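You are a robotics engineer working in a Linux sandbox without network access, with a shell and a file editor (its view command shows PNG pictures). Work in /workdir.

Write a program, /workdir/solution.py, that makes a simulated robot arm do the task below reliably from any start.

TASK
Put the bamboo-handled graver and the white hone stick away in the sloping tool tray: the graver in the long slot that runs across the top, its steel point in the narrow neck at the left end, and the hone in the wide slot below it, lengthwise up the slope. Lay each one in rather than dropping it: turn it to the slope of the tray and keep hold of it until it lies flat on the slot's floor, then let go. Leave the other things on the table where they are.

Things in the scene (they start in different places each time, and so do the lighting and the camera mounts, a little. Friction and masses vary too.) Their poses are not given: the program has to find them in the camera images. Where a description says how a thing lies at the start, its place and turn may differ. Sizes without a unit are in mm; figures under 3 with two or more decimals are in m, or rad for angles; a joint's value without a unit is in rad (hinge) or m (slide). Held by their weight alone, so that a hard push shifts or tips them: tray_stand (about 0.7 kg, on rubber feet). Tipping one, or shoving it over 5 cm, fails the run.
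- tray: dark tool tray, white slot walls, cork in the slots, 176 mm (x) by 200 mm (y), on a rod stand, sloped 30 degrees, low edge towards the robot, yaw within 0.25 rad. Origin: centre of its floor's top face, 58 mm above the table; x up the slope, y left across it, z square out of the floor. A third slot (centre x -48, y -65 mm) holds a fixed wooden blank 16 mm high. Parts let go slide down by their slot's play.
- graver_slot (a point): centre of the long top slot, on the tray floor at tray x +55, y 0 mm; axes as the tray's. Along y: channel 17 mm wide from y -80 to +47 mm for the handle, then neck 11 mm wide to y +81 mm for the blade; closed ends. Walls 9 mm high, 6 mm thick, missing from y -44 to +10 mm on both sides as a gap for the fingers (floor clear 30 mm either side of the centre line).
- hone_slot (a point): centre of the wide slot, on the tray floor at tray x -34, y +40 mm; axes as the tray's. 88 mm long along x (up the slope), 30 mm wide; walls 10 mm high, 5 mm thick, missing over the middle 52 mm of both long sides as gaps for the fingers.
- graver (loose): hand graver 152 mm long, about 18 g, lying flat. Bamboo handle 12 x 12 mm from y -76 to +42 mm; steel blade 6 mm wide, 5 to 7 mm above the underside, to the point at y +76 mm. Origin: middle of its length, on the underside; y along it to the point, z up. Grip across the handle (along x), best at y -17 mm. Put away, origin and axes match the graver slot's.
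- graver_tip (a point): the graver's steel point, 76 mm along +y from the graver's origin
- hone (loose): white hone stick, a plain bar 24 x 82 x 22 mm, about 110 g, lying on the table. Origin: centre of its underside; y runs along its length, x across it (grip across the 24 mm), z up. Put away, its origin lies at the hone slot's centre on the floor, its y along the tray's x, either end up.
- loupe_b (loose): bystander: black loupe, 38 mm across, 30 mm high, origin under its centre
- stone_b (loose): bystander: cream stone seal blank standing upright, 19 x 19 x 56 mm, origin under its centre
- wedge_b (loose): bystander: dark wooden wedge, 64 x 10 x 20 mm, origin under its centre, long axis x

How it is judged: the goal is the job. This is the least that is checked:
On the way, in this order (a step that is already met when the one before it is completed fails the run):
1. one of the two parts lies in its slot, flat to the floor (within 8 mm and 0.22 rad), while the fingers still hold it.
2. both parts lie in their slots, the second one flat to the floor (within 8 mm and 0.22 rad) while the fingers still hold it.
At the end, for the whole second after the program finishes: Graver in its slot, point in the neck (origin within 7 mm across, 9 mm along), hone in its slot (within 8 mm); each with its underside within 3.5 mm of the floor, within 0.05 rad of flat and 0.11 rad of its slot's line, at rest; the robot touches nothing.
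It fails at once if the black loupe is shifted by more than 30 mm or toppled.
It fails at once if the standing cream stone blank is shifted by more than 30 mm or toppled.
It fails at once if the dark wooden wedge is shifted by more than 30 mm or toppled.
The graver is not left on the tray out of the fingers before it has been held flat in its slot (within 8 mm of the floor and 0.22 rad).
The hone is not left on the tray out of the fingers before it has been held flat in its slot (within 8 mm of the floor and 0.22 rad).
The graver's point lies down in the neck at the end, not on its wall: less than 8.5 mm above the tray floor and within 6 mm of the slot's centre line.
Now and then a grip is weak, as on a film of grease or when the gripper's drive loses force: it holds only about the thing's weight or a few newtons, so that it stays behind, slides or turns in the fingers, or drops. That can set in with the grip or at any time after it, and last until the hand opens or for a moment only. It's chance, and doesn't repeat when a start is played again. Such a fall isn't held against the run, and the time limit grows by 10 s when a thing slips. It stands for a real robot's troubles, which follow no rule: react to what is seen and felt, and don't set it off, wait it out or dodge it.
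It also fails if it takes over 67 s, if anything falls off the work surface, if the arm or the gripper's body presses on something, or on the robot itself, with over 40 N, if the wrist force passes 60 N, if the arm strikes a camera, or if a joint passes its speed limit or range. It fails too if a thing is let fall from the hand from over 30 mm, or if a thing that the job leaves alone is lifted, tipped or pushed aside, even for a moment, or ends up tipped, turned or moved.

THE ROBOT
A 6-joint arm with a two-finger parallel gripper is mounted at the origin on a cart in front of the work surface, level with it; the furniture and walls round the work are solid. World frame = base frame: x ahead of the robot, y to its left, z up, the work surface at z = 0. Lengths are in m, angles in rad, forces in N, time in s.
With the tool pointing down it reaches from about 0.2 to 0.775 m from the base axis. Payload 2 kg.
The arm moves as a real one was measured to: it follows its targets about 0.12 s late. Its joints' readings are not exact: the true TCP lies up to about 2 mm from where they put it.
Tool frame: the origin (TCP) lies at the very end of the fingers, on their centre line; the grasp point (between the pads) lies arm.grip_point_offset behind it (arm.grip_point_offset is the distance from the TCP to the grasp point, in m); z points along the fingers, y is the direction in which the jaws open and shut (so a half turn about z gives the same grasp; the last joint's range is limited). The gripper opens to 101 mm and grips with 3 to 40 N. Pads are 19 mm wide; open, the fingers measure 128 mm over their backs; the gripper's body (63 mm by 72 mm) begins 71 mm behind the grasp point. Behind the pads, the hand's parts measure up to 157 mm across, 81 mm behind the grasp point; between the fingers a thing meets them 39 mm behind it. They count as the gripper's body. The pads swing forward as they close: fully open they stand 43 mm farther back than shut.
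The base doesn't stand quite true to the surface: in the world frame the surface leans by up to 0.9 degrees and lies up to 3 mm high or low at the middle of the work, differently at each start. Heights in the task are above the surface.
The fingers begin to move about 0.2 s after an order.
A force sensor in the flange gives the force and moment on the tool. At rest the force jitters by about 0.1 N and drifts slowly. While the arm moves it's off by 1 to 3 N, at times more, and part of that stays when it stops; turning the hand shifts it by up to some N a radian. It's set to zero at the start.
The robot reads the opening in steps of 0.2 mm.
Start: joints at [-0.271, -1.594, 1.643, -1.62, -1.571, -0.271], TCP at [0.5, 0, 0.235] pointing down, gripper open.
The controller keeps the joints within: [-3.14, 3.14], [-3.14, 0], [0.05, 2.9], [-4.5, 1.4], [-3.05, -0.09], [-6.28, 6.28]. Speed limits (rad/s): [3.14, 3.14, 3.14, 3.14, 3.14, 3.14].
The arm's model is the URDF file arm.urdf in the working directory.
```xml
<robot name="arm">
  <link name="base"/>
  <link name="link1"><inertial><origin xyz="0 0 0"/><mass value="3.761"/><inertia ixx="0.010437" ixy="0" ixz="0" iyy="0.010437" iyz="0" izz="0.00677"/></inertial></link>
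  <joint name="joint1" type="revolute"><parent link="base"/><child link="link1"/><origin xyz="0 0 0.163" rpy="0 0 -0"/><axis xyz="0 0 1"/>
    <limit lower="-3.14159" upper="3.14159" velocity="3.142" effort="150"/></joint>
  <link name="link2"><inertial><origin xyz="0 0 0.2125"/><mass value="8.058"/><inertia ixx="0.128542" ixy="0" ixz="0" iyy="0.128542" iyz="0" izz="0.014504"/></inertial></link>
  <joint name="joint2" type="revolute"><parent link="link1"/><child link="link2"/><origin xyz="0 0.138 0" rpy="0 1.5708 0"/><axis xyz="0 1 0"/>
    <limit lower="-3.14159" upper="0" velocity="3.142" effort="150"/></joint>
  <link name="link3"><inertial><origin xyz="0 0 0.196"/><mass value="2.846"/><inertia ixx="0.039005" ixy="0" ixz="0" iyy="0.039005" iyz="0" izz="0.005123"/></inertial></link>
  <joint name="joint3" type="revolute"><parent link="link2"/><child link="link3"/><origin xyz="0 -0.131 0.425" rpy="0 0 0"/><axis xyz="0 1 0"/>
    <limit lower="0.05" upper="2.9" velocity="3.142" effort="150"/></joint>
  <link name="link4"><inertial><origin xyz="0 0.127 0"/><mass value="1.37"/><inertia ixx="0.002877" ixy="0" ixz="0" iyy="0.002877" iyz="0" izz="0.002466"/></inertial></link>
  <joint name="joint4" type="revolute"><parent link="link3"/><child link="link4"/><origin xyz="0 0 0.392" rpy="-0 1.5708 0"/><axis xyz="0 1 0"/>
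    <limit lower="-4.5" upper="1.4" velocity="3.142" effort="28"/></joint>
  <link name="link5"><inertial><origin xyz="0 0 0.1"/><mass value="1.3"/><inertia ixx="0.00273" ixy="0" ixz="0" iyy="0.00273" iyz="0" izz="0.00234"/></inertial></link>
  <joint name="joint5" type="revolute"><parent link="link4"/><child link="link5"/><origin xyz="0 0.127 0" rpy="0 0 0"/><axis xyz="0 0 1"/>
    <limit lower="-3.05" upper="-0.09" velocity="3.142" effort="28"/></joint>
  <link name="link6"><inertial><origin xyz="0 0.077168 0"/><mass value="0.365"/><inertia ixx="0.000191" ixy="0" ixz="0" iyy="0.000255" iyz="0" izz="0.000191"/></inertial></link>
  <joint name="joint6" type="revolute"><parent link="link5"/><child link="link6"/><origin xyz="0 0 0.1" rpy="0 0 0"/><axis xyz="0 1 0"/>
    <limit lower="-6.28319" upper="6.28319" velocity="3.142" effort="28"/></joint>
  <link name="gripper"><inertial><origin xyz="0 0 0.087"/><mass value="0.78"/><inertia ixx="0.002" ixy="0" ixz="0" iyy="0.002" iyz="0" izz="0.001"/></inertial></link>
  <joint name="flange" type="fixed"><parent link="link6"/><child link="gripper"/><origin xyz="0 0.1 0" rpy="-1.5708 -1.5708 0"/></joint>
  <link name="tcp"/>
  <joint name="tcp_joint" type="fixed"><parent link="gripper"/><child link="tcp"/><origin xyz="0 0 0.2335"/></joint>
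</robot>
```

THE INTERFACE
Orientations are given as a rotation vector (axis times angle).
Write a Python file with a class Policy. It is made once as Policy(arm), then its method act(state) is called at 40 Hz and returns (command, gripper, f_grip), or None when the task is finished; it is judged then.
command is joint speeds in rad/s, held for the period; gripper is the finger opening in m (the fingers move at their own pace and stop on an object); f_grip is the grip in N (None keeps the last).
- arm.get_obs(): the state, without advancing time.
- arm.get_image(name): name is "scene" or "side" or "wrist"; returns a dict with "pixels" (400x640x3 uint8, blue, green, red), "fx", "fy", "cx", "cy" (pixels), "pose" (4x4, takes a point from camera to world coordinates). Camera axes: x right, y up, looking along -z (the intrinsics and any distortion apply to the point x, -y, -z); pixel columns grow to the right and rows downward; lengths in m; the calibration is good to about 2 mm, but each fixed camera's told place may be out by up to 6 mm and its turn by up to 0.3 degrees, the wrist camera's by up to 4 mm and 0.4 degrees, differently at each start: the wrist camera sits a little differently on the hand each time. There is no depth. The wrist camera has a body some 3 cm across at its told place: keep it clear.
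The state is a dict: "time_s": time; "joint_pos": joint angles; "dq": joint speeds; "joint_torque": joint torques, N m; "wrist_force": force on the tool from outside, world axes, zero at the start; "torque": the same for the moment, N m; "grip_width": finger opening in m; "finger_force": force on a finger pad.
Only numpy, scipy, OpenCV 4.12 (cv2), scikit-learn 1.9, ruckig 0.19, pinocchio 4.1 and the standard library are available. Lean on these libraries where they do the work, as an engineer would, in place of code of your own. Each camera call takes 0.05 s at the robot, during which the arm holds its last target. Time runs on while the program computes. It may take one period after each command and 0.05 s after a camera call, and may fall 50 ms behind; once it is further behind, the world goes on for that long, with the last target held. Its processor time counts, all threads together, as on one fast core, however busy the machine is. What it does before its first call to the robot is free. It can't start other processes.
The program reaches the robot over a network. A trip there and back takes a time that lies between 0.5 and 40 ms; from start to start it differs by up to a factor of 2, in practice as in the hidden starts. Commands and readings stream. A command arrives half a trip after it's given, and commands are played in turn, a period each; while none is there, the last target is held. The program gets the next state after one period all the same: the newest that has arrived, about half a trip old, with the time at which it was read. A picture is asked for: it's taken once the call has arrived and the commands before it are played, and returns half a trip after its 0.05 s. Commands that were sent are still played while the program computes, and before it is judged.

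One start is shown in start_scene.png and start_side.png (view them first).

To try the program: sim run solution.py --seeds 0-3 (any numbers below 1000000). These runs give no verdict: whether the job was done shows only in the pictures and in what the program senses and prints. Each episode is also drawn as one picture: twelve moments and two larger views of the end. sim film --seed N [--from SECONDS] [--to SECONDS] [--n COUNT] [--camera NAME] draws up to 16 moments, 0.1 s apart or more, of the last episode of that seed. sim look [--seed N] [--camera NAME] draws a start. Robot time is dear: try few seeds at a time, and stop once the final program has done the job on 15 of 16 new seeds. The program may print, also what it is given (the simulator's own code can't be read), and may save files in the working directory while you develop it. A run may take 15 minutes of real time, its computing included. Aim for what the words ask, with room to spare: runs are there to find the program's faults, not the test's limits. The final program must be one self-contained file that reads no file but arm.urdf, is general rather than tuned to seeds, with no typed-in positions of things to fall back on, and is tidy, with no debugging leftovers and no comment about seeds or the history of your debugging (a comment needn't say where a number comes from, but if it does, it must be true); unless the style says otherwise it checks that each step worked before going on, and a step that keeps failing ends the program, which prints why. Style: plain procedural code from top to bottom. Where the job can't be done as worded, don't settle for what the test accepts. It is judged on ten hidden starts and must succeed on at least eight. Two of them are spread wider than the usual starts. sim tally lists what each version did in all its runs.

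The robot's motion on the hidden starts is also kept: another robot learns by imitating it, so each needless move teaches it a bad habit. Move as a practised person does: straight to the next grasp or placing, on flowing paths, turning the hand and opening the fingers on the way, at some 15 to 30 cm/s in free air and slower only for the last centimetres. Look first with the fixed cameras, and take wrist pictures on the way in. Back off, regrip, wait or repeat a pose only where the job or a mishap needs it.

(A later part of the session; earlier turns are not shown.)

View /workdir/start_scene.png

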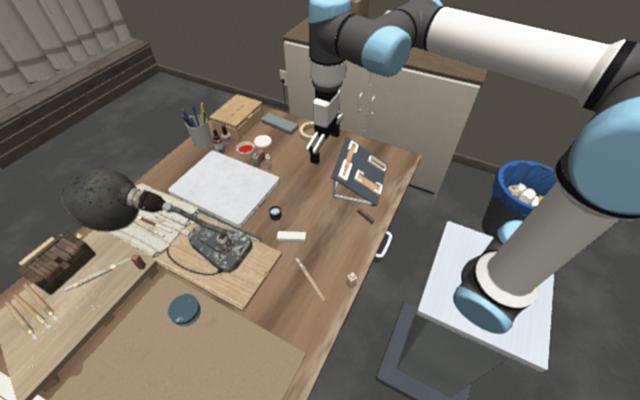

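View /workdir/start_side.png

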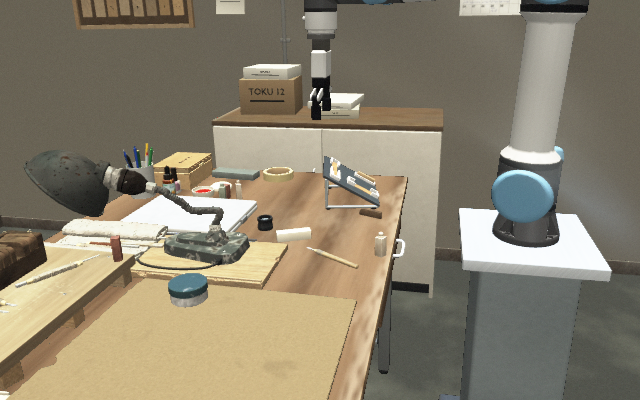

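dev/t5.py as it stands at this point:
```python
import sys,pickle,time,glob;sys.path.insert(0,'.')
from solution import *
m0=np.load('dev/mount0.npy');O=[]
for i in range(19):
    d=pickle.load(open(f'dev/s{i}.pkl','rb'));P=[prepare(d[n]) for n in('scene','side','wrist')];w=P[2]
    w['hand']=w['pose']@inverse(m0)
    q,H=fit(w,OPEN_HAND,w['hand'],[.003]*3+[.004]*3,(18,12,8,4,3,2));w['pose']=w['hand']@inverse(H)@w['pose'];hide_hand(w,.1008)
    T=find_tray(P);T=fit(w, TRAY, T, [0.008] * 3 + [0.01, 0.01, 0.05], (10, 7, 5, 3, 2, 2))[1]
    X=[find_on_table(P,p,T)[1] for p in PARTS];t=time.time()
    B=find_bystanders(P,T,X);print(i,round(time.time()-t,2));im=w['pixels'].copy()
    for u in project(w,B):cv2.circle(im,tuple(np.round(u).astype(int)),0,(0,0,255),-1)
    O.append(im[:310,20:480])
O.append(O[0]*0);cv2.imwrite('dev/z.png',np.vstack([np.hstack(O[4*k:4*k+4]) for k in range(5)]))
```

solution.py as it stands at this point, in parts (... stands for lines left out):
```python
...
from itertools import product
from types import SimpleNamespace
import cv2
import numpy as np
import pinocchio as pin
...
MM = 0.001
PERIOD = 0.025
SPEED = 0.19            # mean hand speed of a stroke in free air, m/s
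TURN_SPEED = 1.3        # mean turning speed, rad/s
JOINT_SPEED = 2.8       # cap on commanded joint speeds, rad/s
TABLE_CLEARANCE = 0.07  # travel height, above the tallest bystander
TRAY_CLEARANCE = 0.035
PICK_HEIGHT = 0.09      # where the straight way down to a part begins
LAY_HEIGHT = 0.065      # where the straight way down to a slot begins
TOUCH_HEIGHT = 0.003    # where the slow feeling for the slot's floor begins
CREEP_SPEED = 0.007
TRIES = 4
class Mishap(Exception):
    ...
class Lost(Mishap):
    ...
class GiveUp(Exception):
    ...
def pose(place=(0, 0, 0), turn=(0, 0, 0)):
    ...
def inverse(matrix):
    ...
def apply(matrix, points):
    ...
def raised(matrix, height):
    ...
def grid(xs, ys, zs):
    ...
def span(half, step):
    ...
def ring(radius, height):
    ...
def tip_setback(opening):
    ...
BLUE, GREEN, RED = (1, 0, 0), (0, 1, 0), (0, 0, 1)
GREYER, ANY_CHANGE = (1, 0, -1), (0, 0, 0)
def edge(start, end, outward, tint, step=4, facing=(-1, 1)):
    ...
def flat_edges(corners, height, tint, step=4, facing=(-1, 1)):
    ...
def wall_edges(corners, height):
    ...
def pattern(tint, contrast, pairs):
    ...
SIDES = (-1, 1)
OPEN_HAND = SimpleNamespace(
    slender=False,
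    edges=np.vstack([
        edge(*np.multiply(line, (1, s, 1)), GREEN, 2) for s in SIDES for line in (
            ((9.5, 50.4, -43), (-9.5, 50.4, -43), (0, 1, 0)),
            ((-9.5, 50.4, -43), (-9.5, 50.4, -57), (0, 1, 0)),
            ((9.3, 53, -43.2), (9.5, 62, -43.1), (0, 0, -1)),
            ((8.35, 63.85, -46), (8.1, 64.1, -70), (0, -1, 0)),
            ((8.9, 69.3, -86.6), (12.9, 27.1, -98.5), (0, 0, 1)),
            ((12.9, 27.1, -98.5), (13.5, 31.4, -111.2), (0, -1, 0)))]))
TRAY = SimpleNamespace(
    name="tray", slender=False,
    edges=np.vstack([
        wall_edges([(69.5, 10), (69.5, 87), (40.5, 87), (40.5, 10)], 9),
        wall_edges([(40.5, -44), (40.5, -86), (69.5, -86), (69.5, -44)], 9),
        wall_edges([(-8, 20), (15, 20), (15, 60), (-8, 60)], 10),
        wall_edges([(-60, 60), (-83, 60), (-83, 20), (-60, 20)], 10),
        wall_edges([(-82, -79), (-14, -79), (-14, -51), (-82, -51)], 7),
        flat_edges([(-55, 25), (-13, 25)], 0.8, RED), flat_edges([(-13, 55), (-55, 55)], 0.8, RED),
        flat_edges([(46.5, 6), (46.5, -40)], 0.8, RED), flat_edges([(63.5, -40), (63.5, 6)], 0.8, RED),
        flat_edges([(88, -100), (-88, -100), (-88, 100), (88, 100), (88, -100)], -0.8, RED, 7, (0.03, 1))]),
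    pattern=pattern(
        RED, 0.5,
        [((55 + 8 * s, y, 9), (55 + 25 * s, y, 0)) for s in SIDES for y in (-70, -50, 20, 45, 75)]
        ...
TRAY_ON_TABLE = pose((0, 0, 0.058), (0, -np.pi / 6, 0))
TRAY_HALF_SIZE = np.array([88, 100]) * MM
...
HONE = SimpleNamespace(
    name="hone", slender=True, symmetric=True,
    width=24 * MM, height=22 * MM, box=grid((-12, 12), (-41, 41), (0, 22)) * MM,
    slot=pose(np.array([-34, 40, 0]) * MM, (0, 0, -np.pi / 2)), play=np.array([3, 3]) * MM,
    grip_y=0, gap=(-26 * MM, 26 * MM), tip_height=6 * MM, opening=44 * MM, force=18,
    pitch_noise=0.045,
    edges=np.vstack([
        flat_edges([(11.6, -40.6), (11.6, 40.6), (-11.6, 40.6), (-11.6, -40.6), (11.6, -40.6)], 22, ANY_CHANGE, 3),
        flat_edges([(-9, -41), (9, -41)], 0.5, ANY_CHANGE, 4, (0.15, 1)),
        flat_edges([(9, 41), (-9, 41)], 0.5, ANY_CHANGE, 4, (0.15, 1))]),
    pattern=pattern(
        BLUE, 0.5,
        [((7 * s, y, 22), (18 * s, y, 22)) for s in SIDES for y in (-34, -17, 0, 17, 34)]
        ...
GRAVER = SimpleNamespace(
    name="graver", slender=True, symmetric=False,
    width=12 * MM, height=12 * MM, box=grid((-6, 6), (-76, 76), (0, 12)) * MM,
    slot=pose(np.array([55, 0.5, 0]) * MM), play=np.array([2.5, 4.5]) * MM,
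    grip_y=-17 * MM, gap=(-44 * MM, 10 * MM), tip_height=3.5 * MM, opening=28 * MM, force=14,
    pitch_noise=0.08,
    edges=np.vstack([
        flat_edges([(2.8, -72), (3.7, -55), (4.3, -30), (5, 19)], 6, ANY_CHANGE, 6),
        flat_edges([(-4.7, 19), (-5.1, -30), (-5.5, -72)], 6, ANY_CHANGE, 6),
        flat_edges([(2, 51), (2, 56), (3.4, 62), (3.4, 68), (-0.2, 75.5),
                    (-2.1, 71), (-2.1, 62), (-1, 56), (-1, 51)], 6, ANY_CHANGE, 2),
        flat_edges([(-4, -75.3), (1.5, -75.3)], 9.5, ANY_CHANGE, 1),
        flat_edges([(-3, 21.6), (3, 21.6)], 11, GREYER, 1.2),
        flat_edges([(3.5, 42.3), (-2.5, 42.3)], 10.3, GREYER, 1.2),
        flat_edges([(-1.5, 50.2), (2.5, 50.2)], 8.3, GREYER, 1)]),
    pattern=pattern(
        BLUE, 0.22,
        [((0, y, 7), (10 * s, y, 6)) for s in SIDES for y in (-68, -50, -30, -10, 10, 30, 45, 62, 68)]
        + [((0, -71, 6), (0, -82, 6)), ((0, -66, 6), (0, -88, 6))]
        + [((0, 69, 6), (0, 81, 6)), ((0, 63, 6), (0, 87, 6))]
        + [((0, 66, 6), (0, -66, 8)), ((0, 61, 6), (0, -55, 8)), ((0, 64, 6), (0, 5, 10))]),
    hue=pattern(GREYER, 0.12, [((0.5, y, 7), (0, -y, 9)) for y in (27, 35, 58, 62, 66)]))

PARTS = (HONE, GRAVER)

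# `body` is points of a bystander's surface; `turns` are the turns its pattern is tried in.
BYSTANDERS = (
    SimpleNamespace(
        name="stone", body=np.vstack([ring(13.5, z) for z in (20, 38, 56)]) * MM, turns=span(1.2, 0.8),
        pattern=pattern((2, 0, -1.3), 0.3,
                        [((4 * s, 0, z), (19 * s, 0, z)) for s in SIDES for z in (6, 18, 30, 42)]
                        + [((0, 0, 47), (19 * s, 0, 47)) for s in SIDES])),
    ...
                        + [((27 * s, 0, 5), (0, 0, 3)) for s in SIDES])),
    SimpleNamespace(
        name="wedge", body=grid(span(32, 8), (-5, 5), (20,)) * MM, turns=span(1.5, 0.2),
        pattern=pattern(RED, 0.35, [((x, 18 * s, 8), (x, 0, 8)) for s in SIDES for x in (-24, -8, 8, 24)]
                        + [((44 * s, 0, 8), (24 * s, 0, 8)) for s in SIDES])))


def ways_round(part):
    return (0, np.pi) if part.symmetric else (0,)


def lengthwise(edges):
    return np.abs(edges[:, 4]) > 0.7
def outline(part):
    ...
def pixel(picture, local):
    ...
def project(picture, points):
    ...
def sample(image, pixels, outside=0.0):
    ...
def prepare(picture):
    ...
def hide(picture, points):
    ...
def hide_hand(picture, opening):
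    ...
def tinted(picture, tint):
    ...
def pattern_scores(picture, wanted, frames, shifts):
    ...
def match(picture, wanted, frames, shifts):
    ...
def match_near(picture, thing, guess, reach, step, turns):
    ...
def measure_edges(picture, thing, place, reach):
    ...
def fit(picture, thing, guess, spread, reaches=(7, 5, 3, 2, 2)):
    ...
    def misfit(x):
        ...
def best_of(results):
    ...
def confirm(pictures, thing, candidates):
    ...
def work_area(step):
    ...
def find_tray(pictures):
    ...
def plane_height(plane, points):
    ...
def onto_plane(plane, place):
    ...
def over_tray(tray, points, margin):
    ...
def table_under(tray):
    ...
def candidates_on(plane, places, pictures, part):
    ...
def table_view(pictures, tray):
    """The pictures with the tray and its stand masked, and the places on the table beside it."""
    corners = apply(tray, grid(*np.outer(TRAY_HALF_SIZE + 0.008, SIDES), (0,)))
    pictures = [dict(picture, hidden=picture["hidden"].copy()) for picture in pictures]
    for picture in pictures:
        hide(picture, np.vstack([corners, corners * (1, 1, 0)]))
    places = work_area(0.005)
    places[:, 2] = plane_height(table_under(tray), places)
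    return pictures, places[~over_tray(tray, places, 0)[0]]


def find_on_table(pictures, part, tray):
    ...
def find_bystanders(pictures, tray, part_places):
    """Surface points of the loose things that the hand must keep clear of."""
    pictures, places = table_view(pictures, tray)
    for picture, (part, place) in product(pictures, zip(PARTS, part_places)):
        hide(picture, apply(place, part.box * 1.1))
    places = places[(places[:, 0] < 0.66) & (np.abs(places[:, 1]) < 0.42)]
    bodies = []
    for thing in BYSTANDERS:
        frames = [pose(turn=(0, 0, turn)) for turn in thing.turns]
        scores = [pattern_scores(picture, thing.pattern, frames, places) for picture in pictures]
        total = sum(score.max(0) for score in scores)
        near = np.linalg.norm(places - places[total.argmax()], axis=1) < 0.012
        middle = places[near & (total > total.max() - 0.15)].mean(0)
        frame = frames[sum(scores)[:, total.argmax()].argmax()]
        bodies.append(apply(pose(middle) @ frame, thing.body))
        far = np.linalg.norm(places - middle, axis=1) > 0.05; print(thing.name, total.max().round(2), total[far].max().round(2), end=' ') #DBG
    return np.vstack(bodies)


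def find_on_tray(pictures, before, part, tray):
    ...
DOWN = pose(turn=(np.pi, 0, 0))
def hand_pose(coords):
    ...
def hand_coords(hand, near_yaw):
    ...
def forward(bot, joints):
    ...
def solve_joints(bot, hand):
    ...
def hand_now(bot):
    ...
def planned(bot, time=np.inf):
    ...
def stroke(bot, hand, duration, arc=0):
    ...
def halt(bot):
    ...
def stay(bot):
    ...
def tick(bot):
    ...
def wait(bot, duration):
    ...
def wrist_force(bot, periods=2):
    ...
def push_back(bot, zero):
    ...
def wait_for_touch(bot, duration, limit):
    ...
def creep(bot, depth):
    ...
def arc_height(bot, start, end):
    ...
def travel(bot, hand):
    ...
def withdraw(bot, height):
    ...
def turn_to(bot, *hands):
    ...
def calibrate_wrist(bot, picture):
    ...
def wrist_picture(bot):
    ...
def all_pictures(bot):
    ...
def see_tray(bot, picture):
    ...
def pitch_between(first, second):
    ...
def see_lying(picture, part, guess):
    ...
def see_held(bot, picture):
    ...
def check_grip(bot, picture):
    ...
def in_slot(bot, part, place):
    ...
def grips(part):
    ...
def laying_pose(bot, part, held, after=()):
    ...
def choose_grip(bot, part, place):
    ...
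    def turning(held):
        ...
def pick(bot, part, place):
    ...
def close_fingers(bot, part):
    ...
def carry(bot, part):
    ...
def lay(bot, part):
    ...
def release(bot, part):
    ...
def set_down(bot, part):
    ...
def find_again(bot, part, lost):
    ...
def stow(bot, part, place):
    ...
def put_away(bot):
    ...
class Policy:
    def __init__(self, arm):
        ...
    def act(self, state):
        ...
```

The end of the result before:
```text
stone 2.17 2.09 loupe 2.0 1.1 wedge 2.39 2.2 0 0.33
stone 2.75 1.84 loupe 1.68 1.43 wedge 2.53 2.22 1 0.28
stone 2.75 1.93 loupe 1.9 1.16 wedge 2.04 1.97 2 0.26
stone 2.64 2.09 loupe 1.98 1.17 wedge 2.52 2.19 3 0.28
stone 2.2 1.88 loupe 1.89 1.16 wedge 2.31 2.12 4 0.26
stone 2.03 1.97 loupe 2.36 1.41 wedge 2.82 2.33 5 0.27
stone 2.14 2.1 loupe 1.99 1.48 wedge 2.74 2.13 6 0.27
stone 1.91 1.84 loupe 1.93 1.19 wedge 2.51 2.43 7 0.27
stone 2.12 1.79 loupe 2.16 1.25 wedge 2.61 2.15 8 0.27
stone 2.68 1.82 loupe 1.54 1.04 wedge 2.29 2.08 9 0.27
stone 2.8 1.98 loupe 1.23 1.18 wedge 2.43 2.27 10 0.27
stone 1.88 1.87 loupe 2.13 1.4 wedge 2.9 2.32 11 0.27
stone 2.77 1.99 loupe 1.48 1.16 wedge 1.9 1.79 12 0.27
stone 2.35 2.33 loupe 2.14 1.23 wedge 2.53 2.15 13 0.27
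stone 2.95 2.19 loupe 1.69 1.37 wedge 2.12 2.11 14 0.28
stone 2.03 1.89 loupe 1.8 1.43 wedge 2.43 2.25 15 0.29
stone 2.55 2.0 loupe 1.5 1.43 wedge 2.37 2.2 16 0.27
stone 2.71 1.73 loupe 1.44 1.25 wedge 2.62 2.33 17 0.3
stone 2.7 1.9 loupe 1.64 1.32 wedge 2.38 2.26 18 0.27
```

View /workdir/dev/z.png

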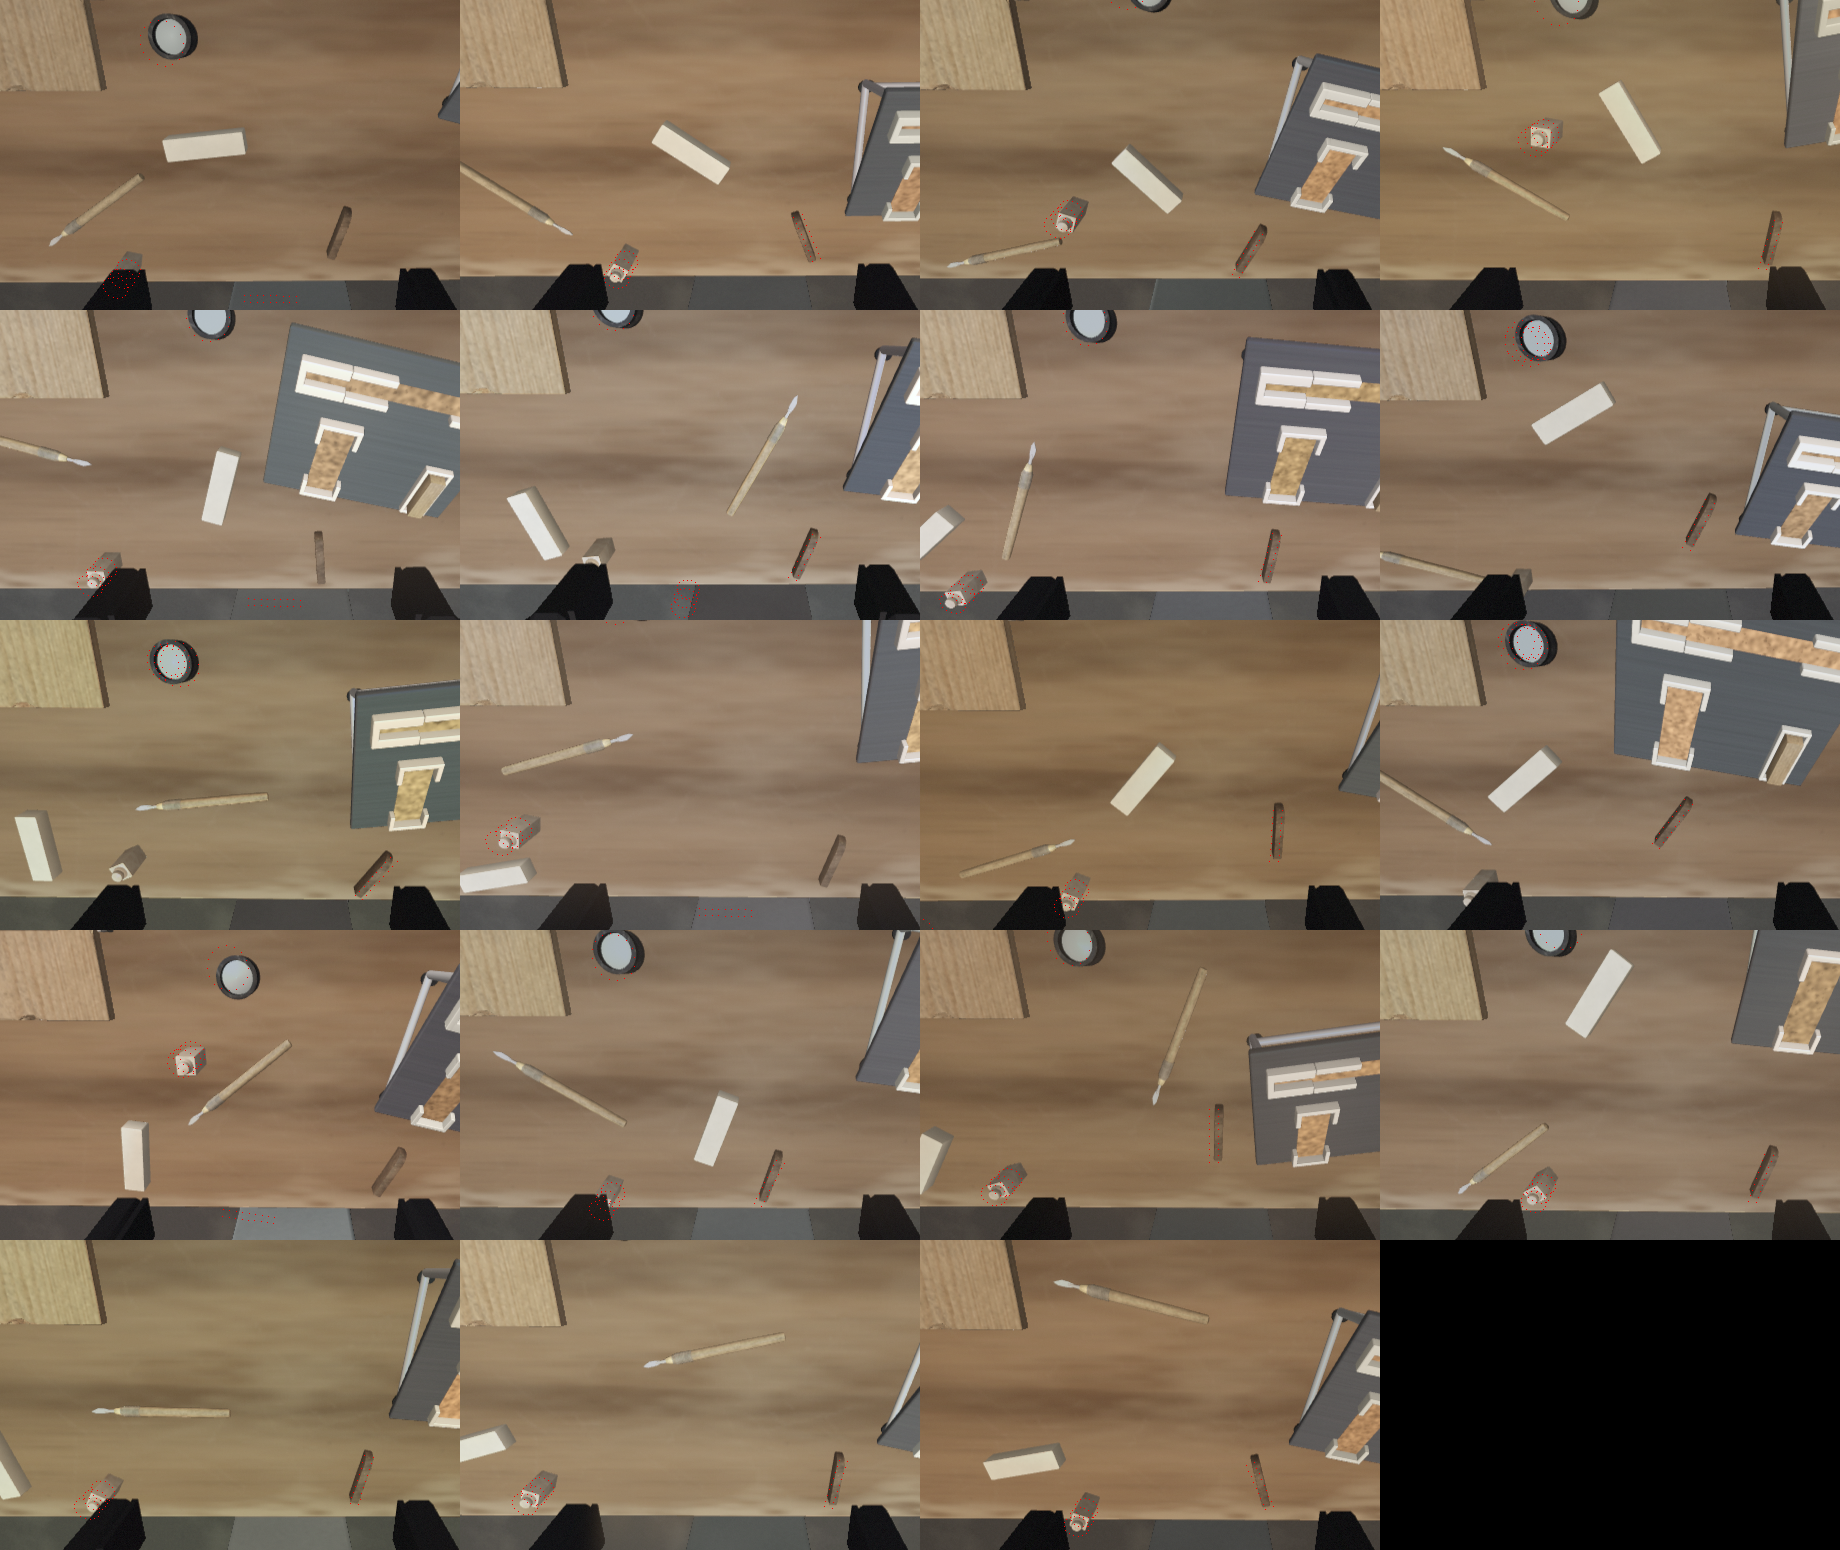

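```bash
cd /workdir; cat > dev/t6.py <<'E'
import sys,pickle;sys.path.insert(0,'.')
from solution import *
pos={5:(.365,.18),7:(.328,.176),8:(.374,.178),11:(.33,.21),4:(.34,.19),6:(.33,.28),0:(.338,.185),12:(.505,.10)}
O=[]
for i,xy in pos.items():
    d=pickle.load(open(f'dev/s{i}.pkl','rb'));r=[]
    for n in('scene','side','wrist'):
        u=project(d[n],np.array([*xy,.025]));r.append(cv2.resize(cv2.getRectSubPix(d[n]['pixels'],(50,50),tuple(u)),None,fx=6,fy=6,interpolation=cv2.INTER_CUBIC))
    O.append(np.hstack(r))
cv2.imwrite('dev/z.png',np.vstack([np.hstack(O[2*k:2*k+2]) for k in range(4)]))
E
python dev/t6.py
```

View /workdir/dev/z.png

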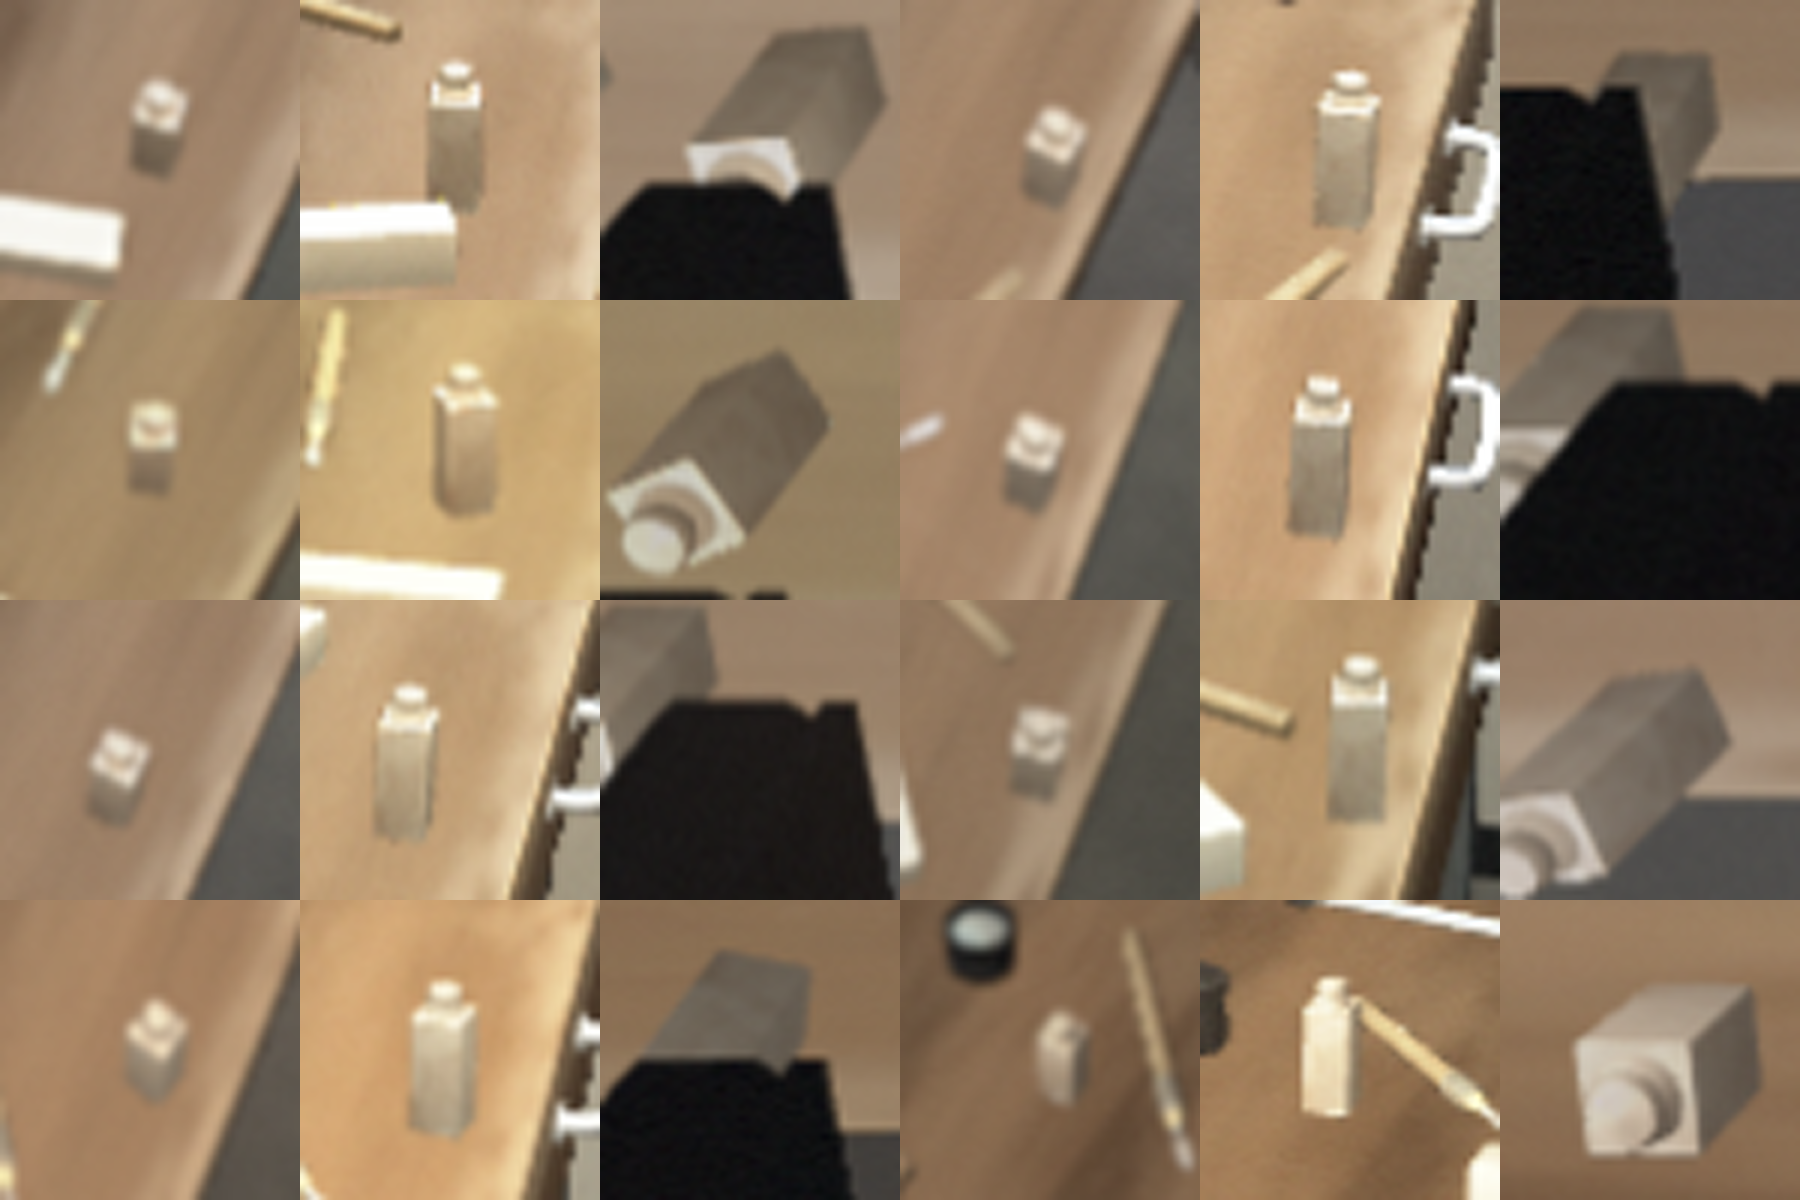

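```bash
cd /workdir; python - <<'E'
s=open('solution.py').read()
def rep(a,b,n=1):
    global s
    assert s.count(a)>=1,a
    s=s.replace(a,b)
a=s.index('# `body` is');b=s.index('def ways_round')
s=s[:a]+'''# `body` is points of a bystander's surface; `turns` are the turns its patterns are tried in.
BYSTANDERS = (
    SimpleNamespace(
        name="stone", body=np.vstack([ring(13.5, z) for z in (20, 38, 56)]) * MM, turns=span(1.2, 0.8),
        patterns=(
            pattern(GREYER, 0.14, [((3 * s, 0, z), (19 * s, 0, z)) for s in SIDES for z in (4, 16, 28, 40)]),
            pattern(BLUE, 0.3, [((3 * s, 0, z), (19 * s, 0, z)) for s in SIDES for z in (46, 55)]))),
    SimpleNamespace(
        name="loupe", body=ring(19, 30) * MM, turns=span(1.2, 0.8),
        patterns=(
            pattern(RED, 0.8, [((28 * s, 0, z), (16 * s, 0, z)) for s in SIDES for z in (6, 14, 22)]),
            pattern(GREYER, 0.3, [((6 * s, 0, 28), (29 * s, 0, 28)) for s in SIDES]),
            pattern(BLUE, 0.8, [((5 * s, 0, 28), (17 * s, 0, 24)) for s in SIDES]))),
    SimpleNamespace(
        name="wedge", body=grid(span(32, 8), (-5, 5), (20,)) * MM, turns=span(1.5, 0.25),
        patterns=(
            pattern(RED, 0.35, [((x, 18 * s, 8), (x, 0, 8)) for s in SIDES for x in (-24, -8, 8, 24)]
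                    + [((44 * s, 0, 8), (24 * s, 0, 8)) for s in SIDES]),)))


'''+s[b:]
rep('''    places[:, 2] = plane_height(table_under(tray), places)
    return pictures, places[~over_tray(tray, places, 0)[0]]''','''    places[:, 2] = plane_height(table_under(tray), places)
    return pictures, places[~over_tray(tray, places, 0)[0]]''')
rep('''    places = places[(places[:, 0] < 0.66) & (np.abs(places[:, 1]) < 0.42)]
''','''    around = sample(cv2.medianBlur(pictures[0]["pixels"], 21), project(pictures[0], places)[None])[0]
    places = places[around[:, 2] > 1.25 * around[:, 0]]  # on wood
''')
rep('''        scores = [pattern_scores(picture, thing.pattern, frames, places) for picture in pictures]
''','''        scores = [np.mean([pattern_scores(picture, wanted, frames, places) for wanted in thing.patterns], 0)
                  for picture in pictures]
''')
open('solution.py','w').write(s)
E
python dev/t5.py
```

View /workdir/dev/z.png

```text
stone 1.81 1.74 loupe 2.28 1.12 wedge 2.26 2.23 0 0.3
stone 2.7 1.29 loupe 1.58 1.21 wedge 2.31 2.22 1 0.25
stone 2.48 1.5 loupe 1.81 1.49 wedge 2.04 1.97 2 0.25
stone 2.4 1.77 loupe 2.4 1.2 wedge 2.5 2.17 3 0.31
stone 2.59 1.68 loupe 2.49 0.91 wedge 2.17 2.13 4 0.26
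stone 1.97 1.77 loupe 2.66 1.0 wedge 2.8 2.31 5 0.28
stone 2.53 1.85 loupe 2.51 0.84 wedge 2.7 2.3 6 0.25
stone 1.76 1.67 loupe 2.49 0.87 wedge 2.39 2.33 7 0.25
stone 2.43 1.95 loupe 2.73 0.85 wedge 2.61 2.18 8 0.29
stone 2.73 1.27 loupe 1.4 1.35 wedge 2.23 2.2 9 0.25
stone 2.3 1.62 loupe 1.3 1.19 wedge 2.43 2.31 10 0.3
stone 2.3 1.7 loupe 2.63 0.87 wedge 2.81 2.25 11 0.25
stone 2.48 1.69 loupe 2.02 1.21 wedge 1.82 1.74 12 0.26
stone 2.36 1.86 loupe 2.75 1.06 wedge 2.61 2.08 13 0.24
stone 2.96 1.65 loupe 2.47 1.26 wedge 2.12 2.0 14 0.25
stone 2.49 1.65 loupe 2.42 1.01 wedge 2.67 2.28 15 0.24
stone 2.78 1.25 loupe 1.53 1.13 wedge 2.45 2.23 16 0.28
stone 2.84 1.44 loupe 1.6 1.2 wedge 2.54 2.24 17 0.26
stone 2.67 1.42 loupe 1.8 1.14 wedge 2.4 2.28 18 0.31
```

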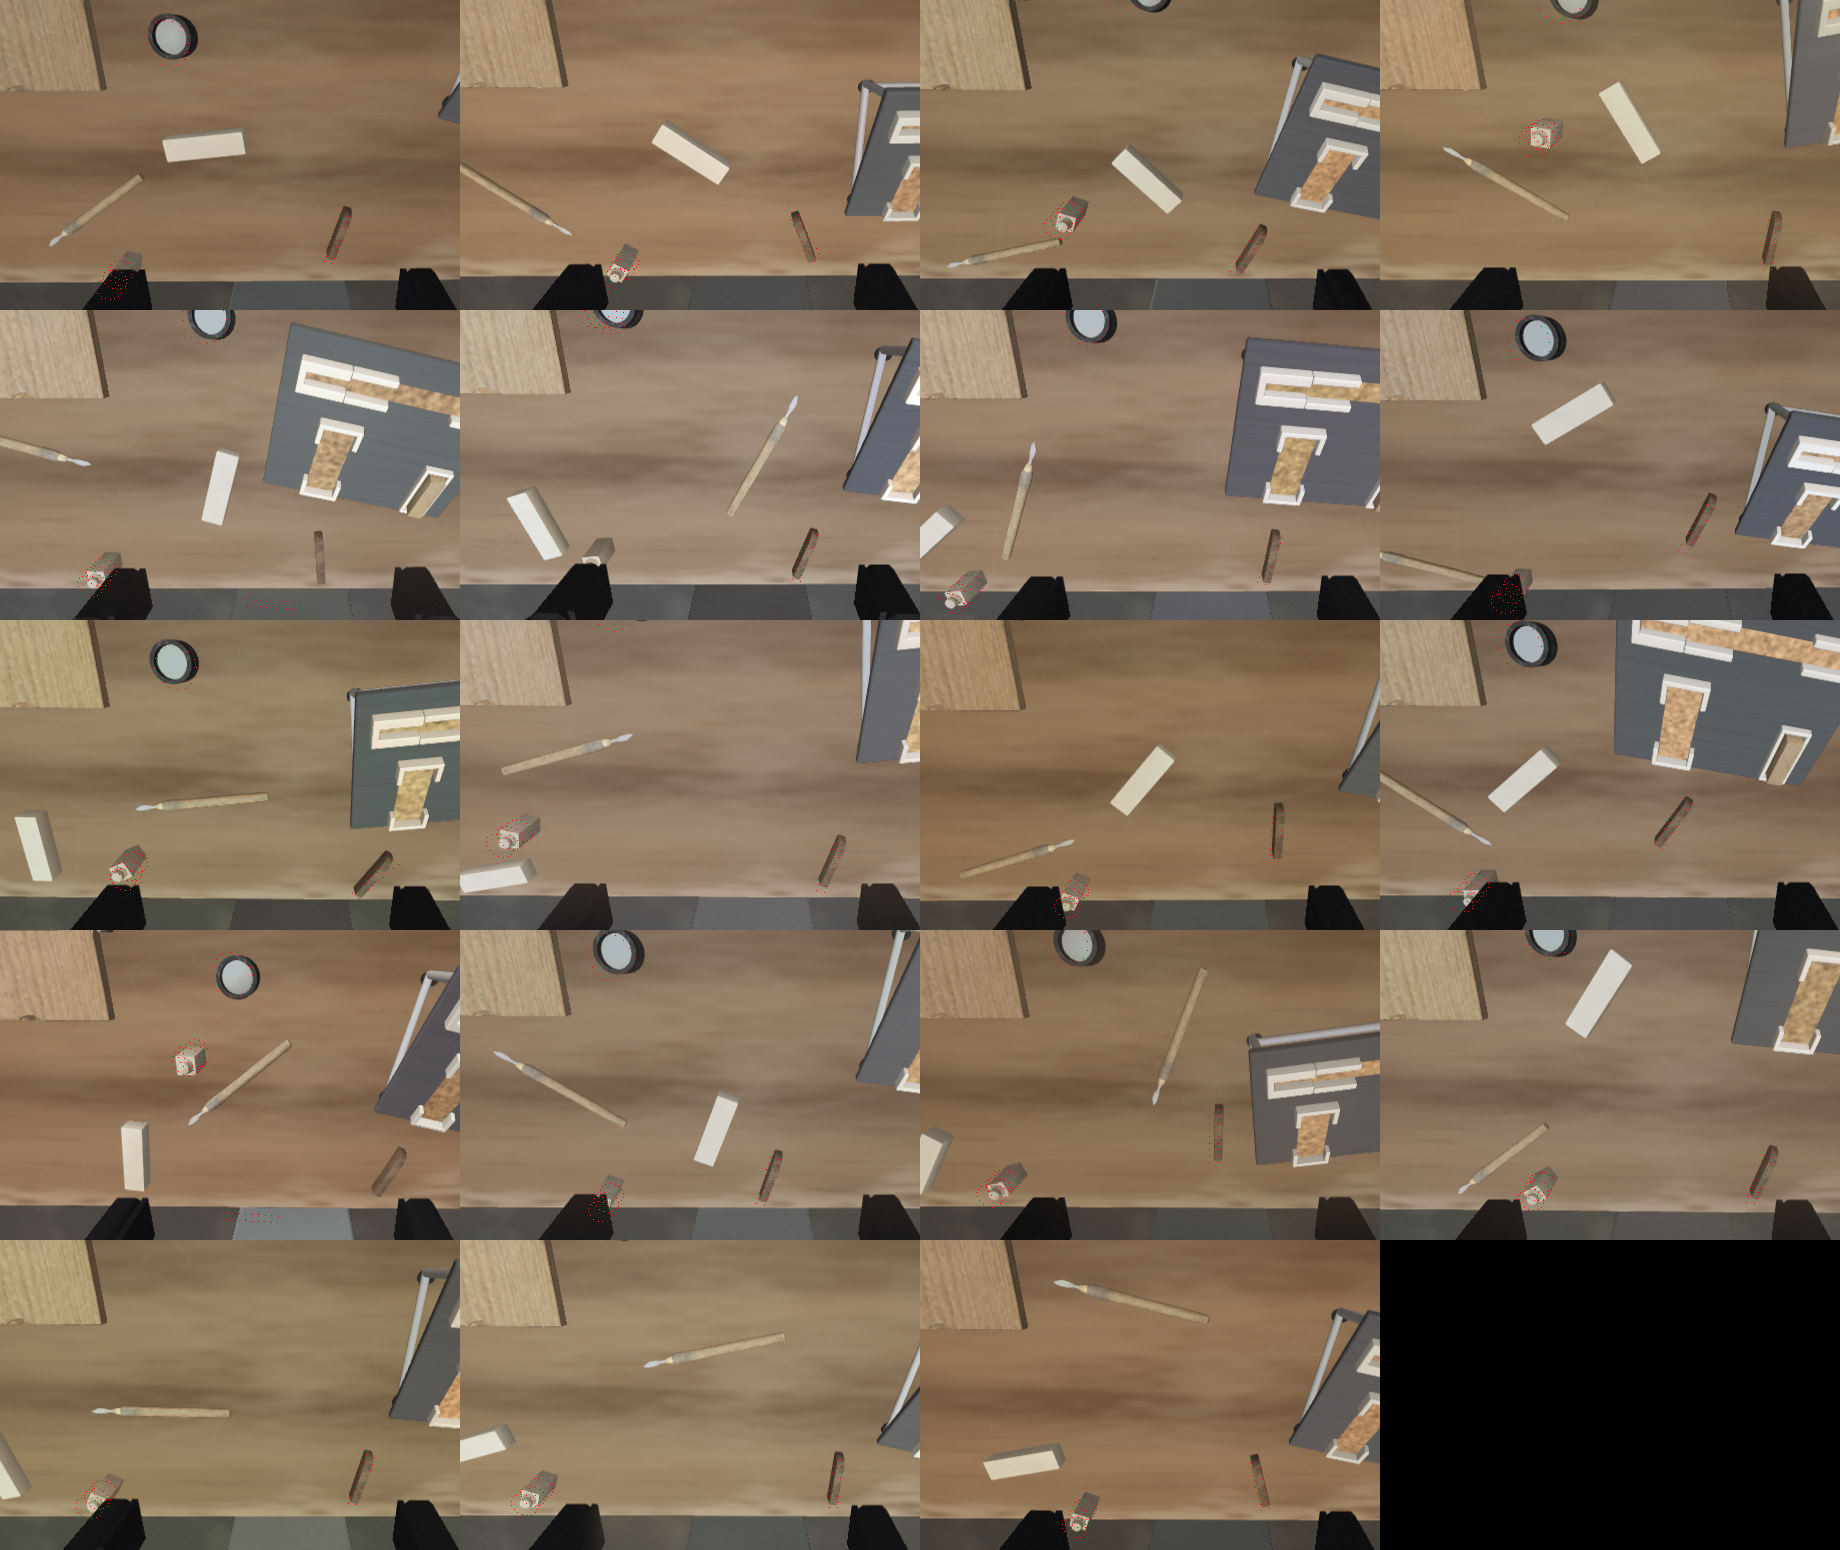

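```bash
cd /workdir; python - <<'E'
s=open('solution.py').read()
def rep(a,b,n=1):
    global s
    assert s.count(a)>=1,a
    s=s.replace(a,b)
a=s.index('    SimpleNamespace(\n        name="stone"');b=s.index('    SimpleNamespace(\n        name="loupe"');c=s.index('    SimpleNamespace(\n        name="wedge"')
s=s[:a]+s[b:c]+s[a:b]+s[c:]
rep('''    around = sample(cv2.medianBlur(pictures[0]["pixels"], 21), project(pictures[0], places)[None])[0]
    places = places[around[:, 2] > 1.25 * around[:, 0]]  # on wood
''','''    around = sample(cv2.medianBlur(pictures[0]["pixels"], 31), project(pictures[0], places)[None])[0]
    wood = around[:, 2] > 1.25 * around[:, 0]
    places = places[wood & (around[:, 2] > 0.75 * np.median(around[wood, 2]))]
''')
rep('''        far = np.linalg.norm(places - middle, axis=1) > 0.05; print(thing.name, total.max().round(2), total[far].max().round(2), end=' ') #DBG
''','''        far = np.linalg.norm(places - middle, axis=1) > 0.05; print(thing.name, total.max().round(2), total[far].max().round(2), (middle[:2]*1000).round(), places[far][total[far].argmax(),:2].round(2), end=' ') #DBG
        places = places[np.linalg.norm(places - middle, axis=1) > 0.04]
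''')
open('solution.py','w').write(s)
E
python dev/t5.py
```

```text
loupe 2.28 1.12 [585. 105.] [0.34 0.18] stone 1.81 1.44 [338. 196.] [0.31 0.07] wedge 2.26 2.23 [378. -55.] [0.3  0.02] 0 0.29
loupe 1.58 1.21 [647.  67.] [0.34 0.15] stone 2.7 1.29 [342. 144.] [0.69 0.18] wedge 2.31 2.22 [371. -69.] [0.3  0.02] 1 0.23
loupe 1.81 1.49 [630.  75.] [0.42 0.16] stone 2.48 1.38 [410. 155.] [0.29 0.02] wedge 2.04 1.81 [358. -45.] [0.31 0.06] 2 0.25
loupe 2.4 1.2 [620.  88.] [0.5  0.13] stone 2.4 1.27 [502. 118.] [0.69 0.18] wedge 2.5 2.17 [ 370. -120.] [0.3  0.03] 3 0.29
loupe 2.49 0.91 [610.  70.] [0.35 0.21] stone 2.59 1.32 [350. 215.] [0.31 0.07] wedge 2.17 2.13 [298.  19.] [ 0.36 -0.04] 4 0.24
loupe 2.66 1.0 [615. 123.] [ 0.68 -0.29] stone 1.77 1.56 [366. 171.] [0.31 0.07] wedge 2.8 2.31 [358. -65.] [0.3  0.03] 5 0.24
loupe 2.51 0.84 [609. 106.] [ 0.71 -0.05] stone 2.53 1.2 [330. 283.] [0.7  0.18] wedge 2.7 1.95 [363. -70.] [0.54 0.19] 6 0.24
loupe 2.49 0.87 [593. 120.] [0.33 0.17] stone 1.76 1.2 [329. 181.] [0.31 0.45] wedge 2.39 2.33 [400. -32.] [0.3  0.03] 7 0.26
loupe 2.73 0.85 [580. 100.] [ 0.7  -0.05] stone 2.43 1.26 [370. 175.] [0.69 0.17] wedge 2.61 2.18 [ 350. -103.] [0.3  0.02] 8 0.29
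loupe 1.4 1.35 [627. 116.] [0.41 0.26] stone 2.73 1.27 [410. 255.] [0.31 0.06] wedge 2.23 2.2 [363. -92.] [0.3  0.03] 9 0.24
loupe 1.3 1.19 [642.  74.] [0.34 0.15] stone 2.3 1.29 [338. 153.] [0.69 0.18] wedge 2.43 2.31 [405. -80.] [0.3  0.03] 10 0.28
loupe 2.63 0.87 [595. 128.] [0.34 0.21] stone 2.3 1.26 [340. 225.] [0.69 0.18] wedge 2.81 2.25 [418.  -6.] [0.3  0.02] 11 0.26
loupe 2.02 1.21 [584.  52.] [0.51 0.1 ] stone 2.48 1.29 [510.  95.] [0.29 0.01] wedge 1.82 1.72 [305.  48.] [0.61 0.02] 12 0.26
loupe 2.75 1.06 [595. 123.] [0.34 0.17] stone 2.36 1.3 [342. 163.] [0.31 0.06] wedge 2.61 2.08 [358. -20.] [0.3  0.02] 13 0.25
loupe 2.47 1.26 [610. 123.] [0.36 0.23] stone 2.96 1.57 [360. 238.] [ 0.66 -0.24] wedge 2.12 1.94 [417.  -7.] [0.3  0.03] 14 0.25
loupe 2.42 1.01 [615. 103.] [0.36 0.15] stone 2.49 1.42 [360. 146.] [0.69 0.18] wedge 2.67 1.99 [ 365. -105.] [0.3  0.03] 15 0.23
loupe 1.53 1.13 [643.  56.] [0.35 0.22] stone 2.78 1.25 [358. 213.] [0.69 0.18] wedge 2.45 2.23 [370. -85.] [0.3  0.02] 16 0.28
loupe 1.6 1.2 [638. 120.] [0.36 0.24] stone 2.84 1.38 [360. 240.] [0.29 0.01] wedge 2.54 2.24 [ 365. -105.] [0.3  0.02] 17 0.24
loupe 1.8 1.07 [648. 113.] [0.33 0.15] stone 2.67 1.35 [335. 148.] [ 0.65 -0.23] wedge 2.4 2.28 [368. -60.] [0.3  0.02] 18 0.27
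```

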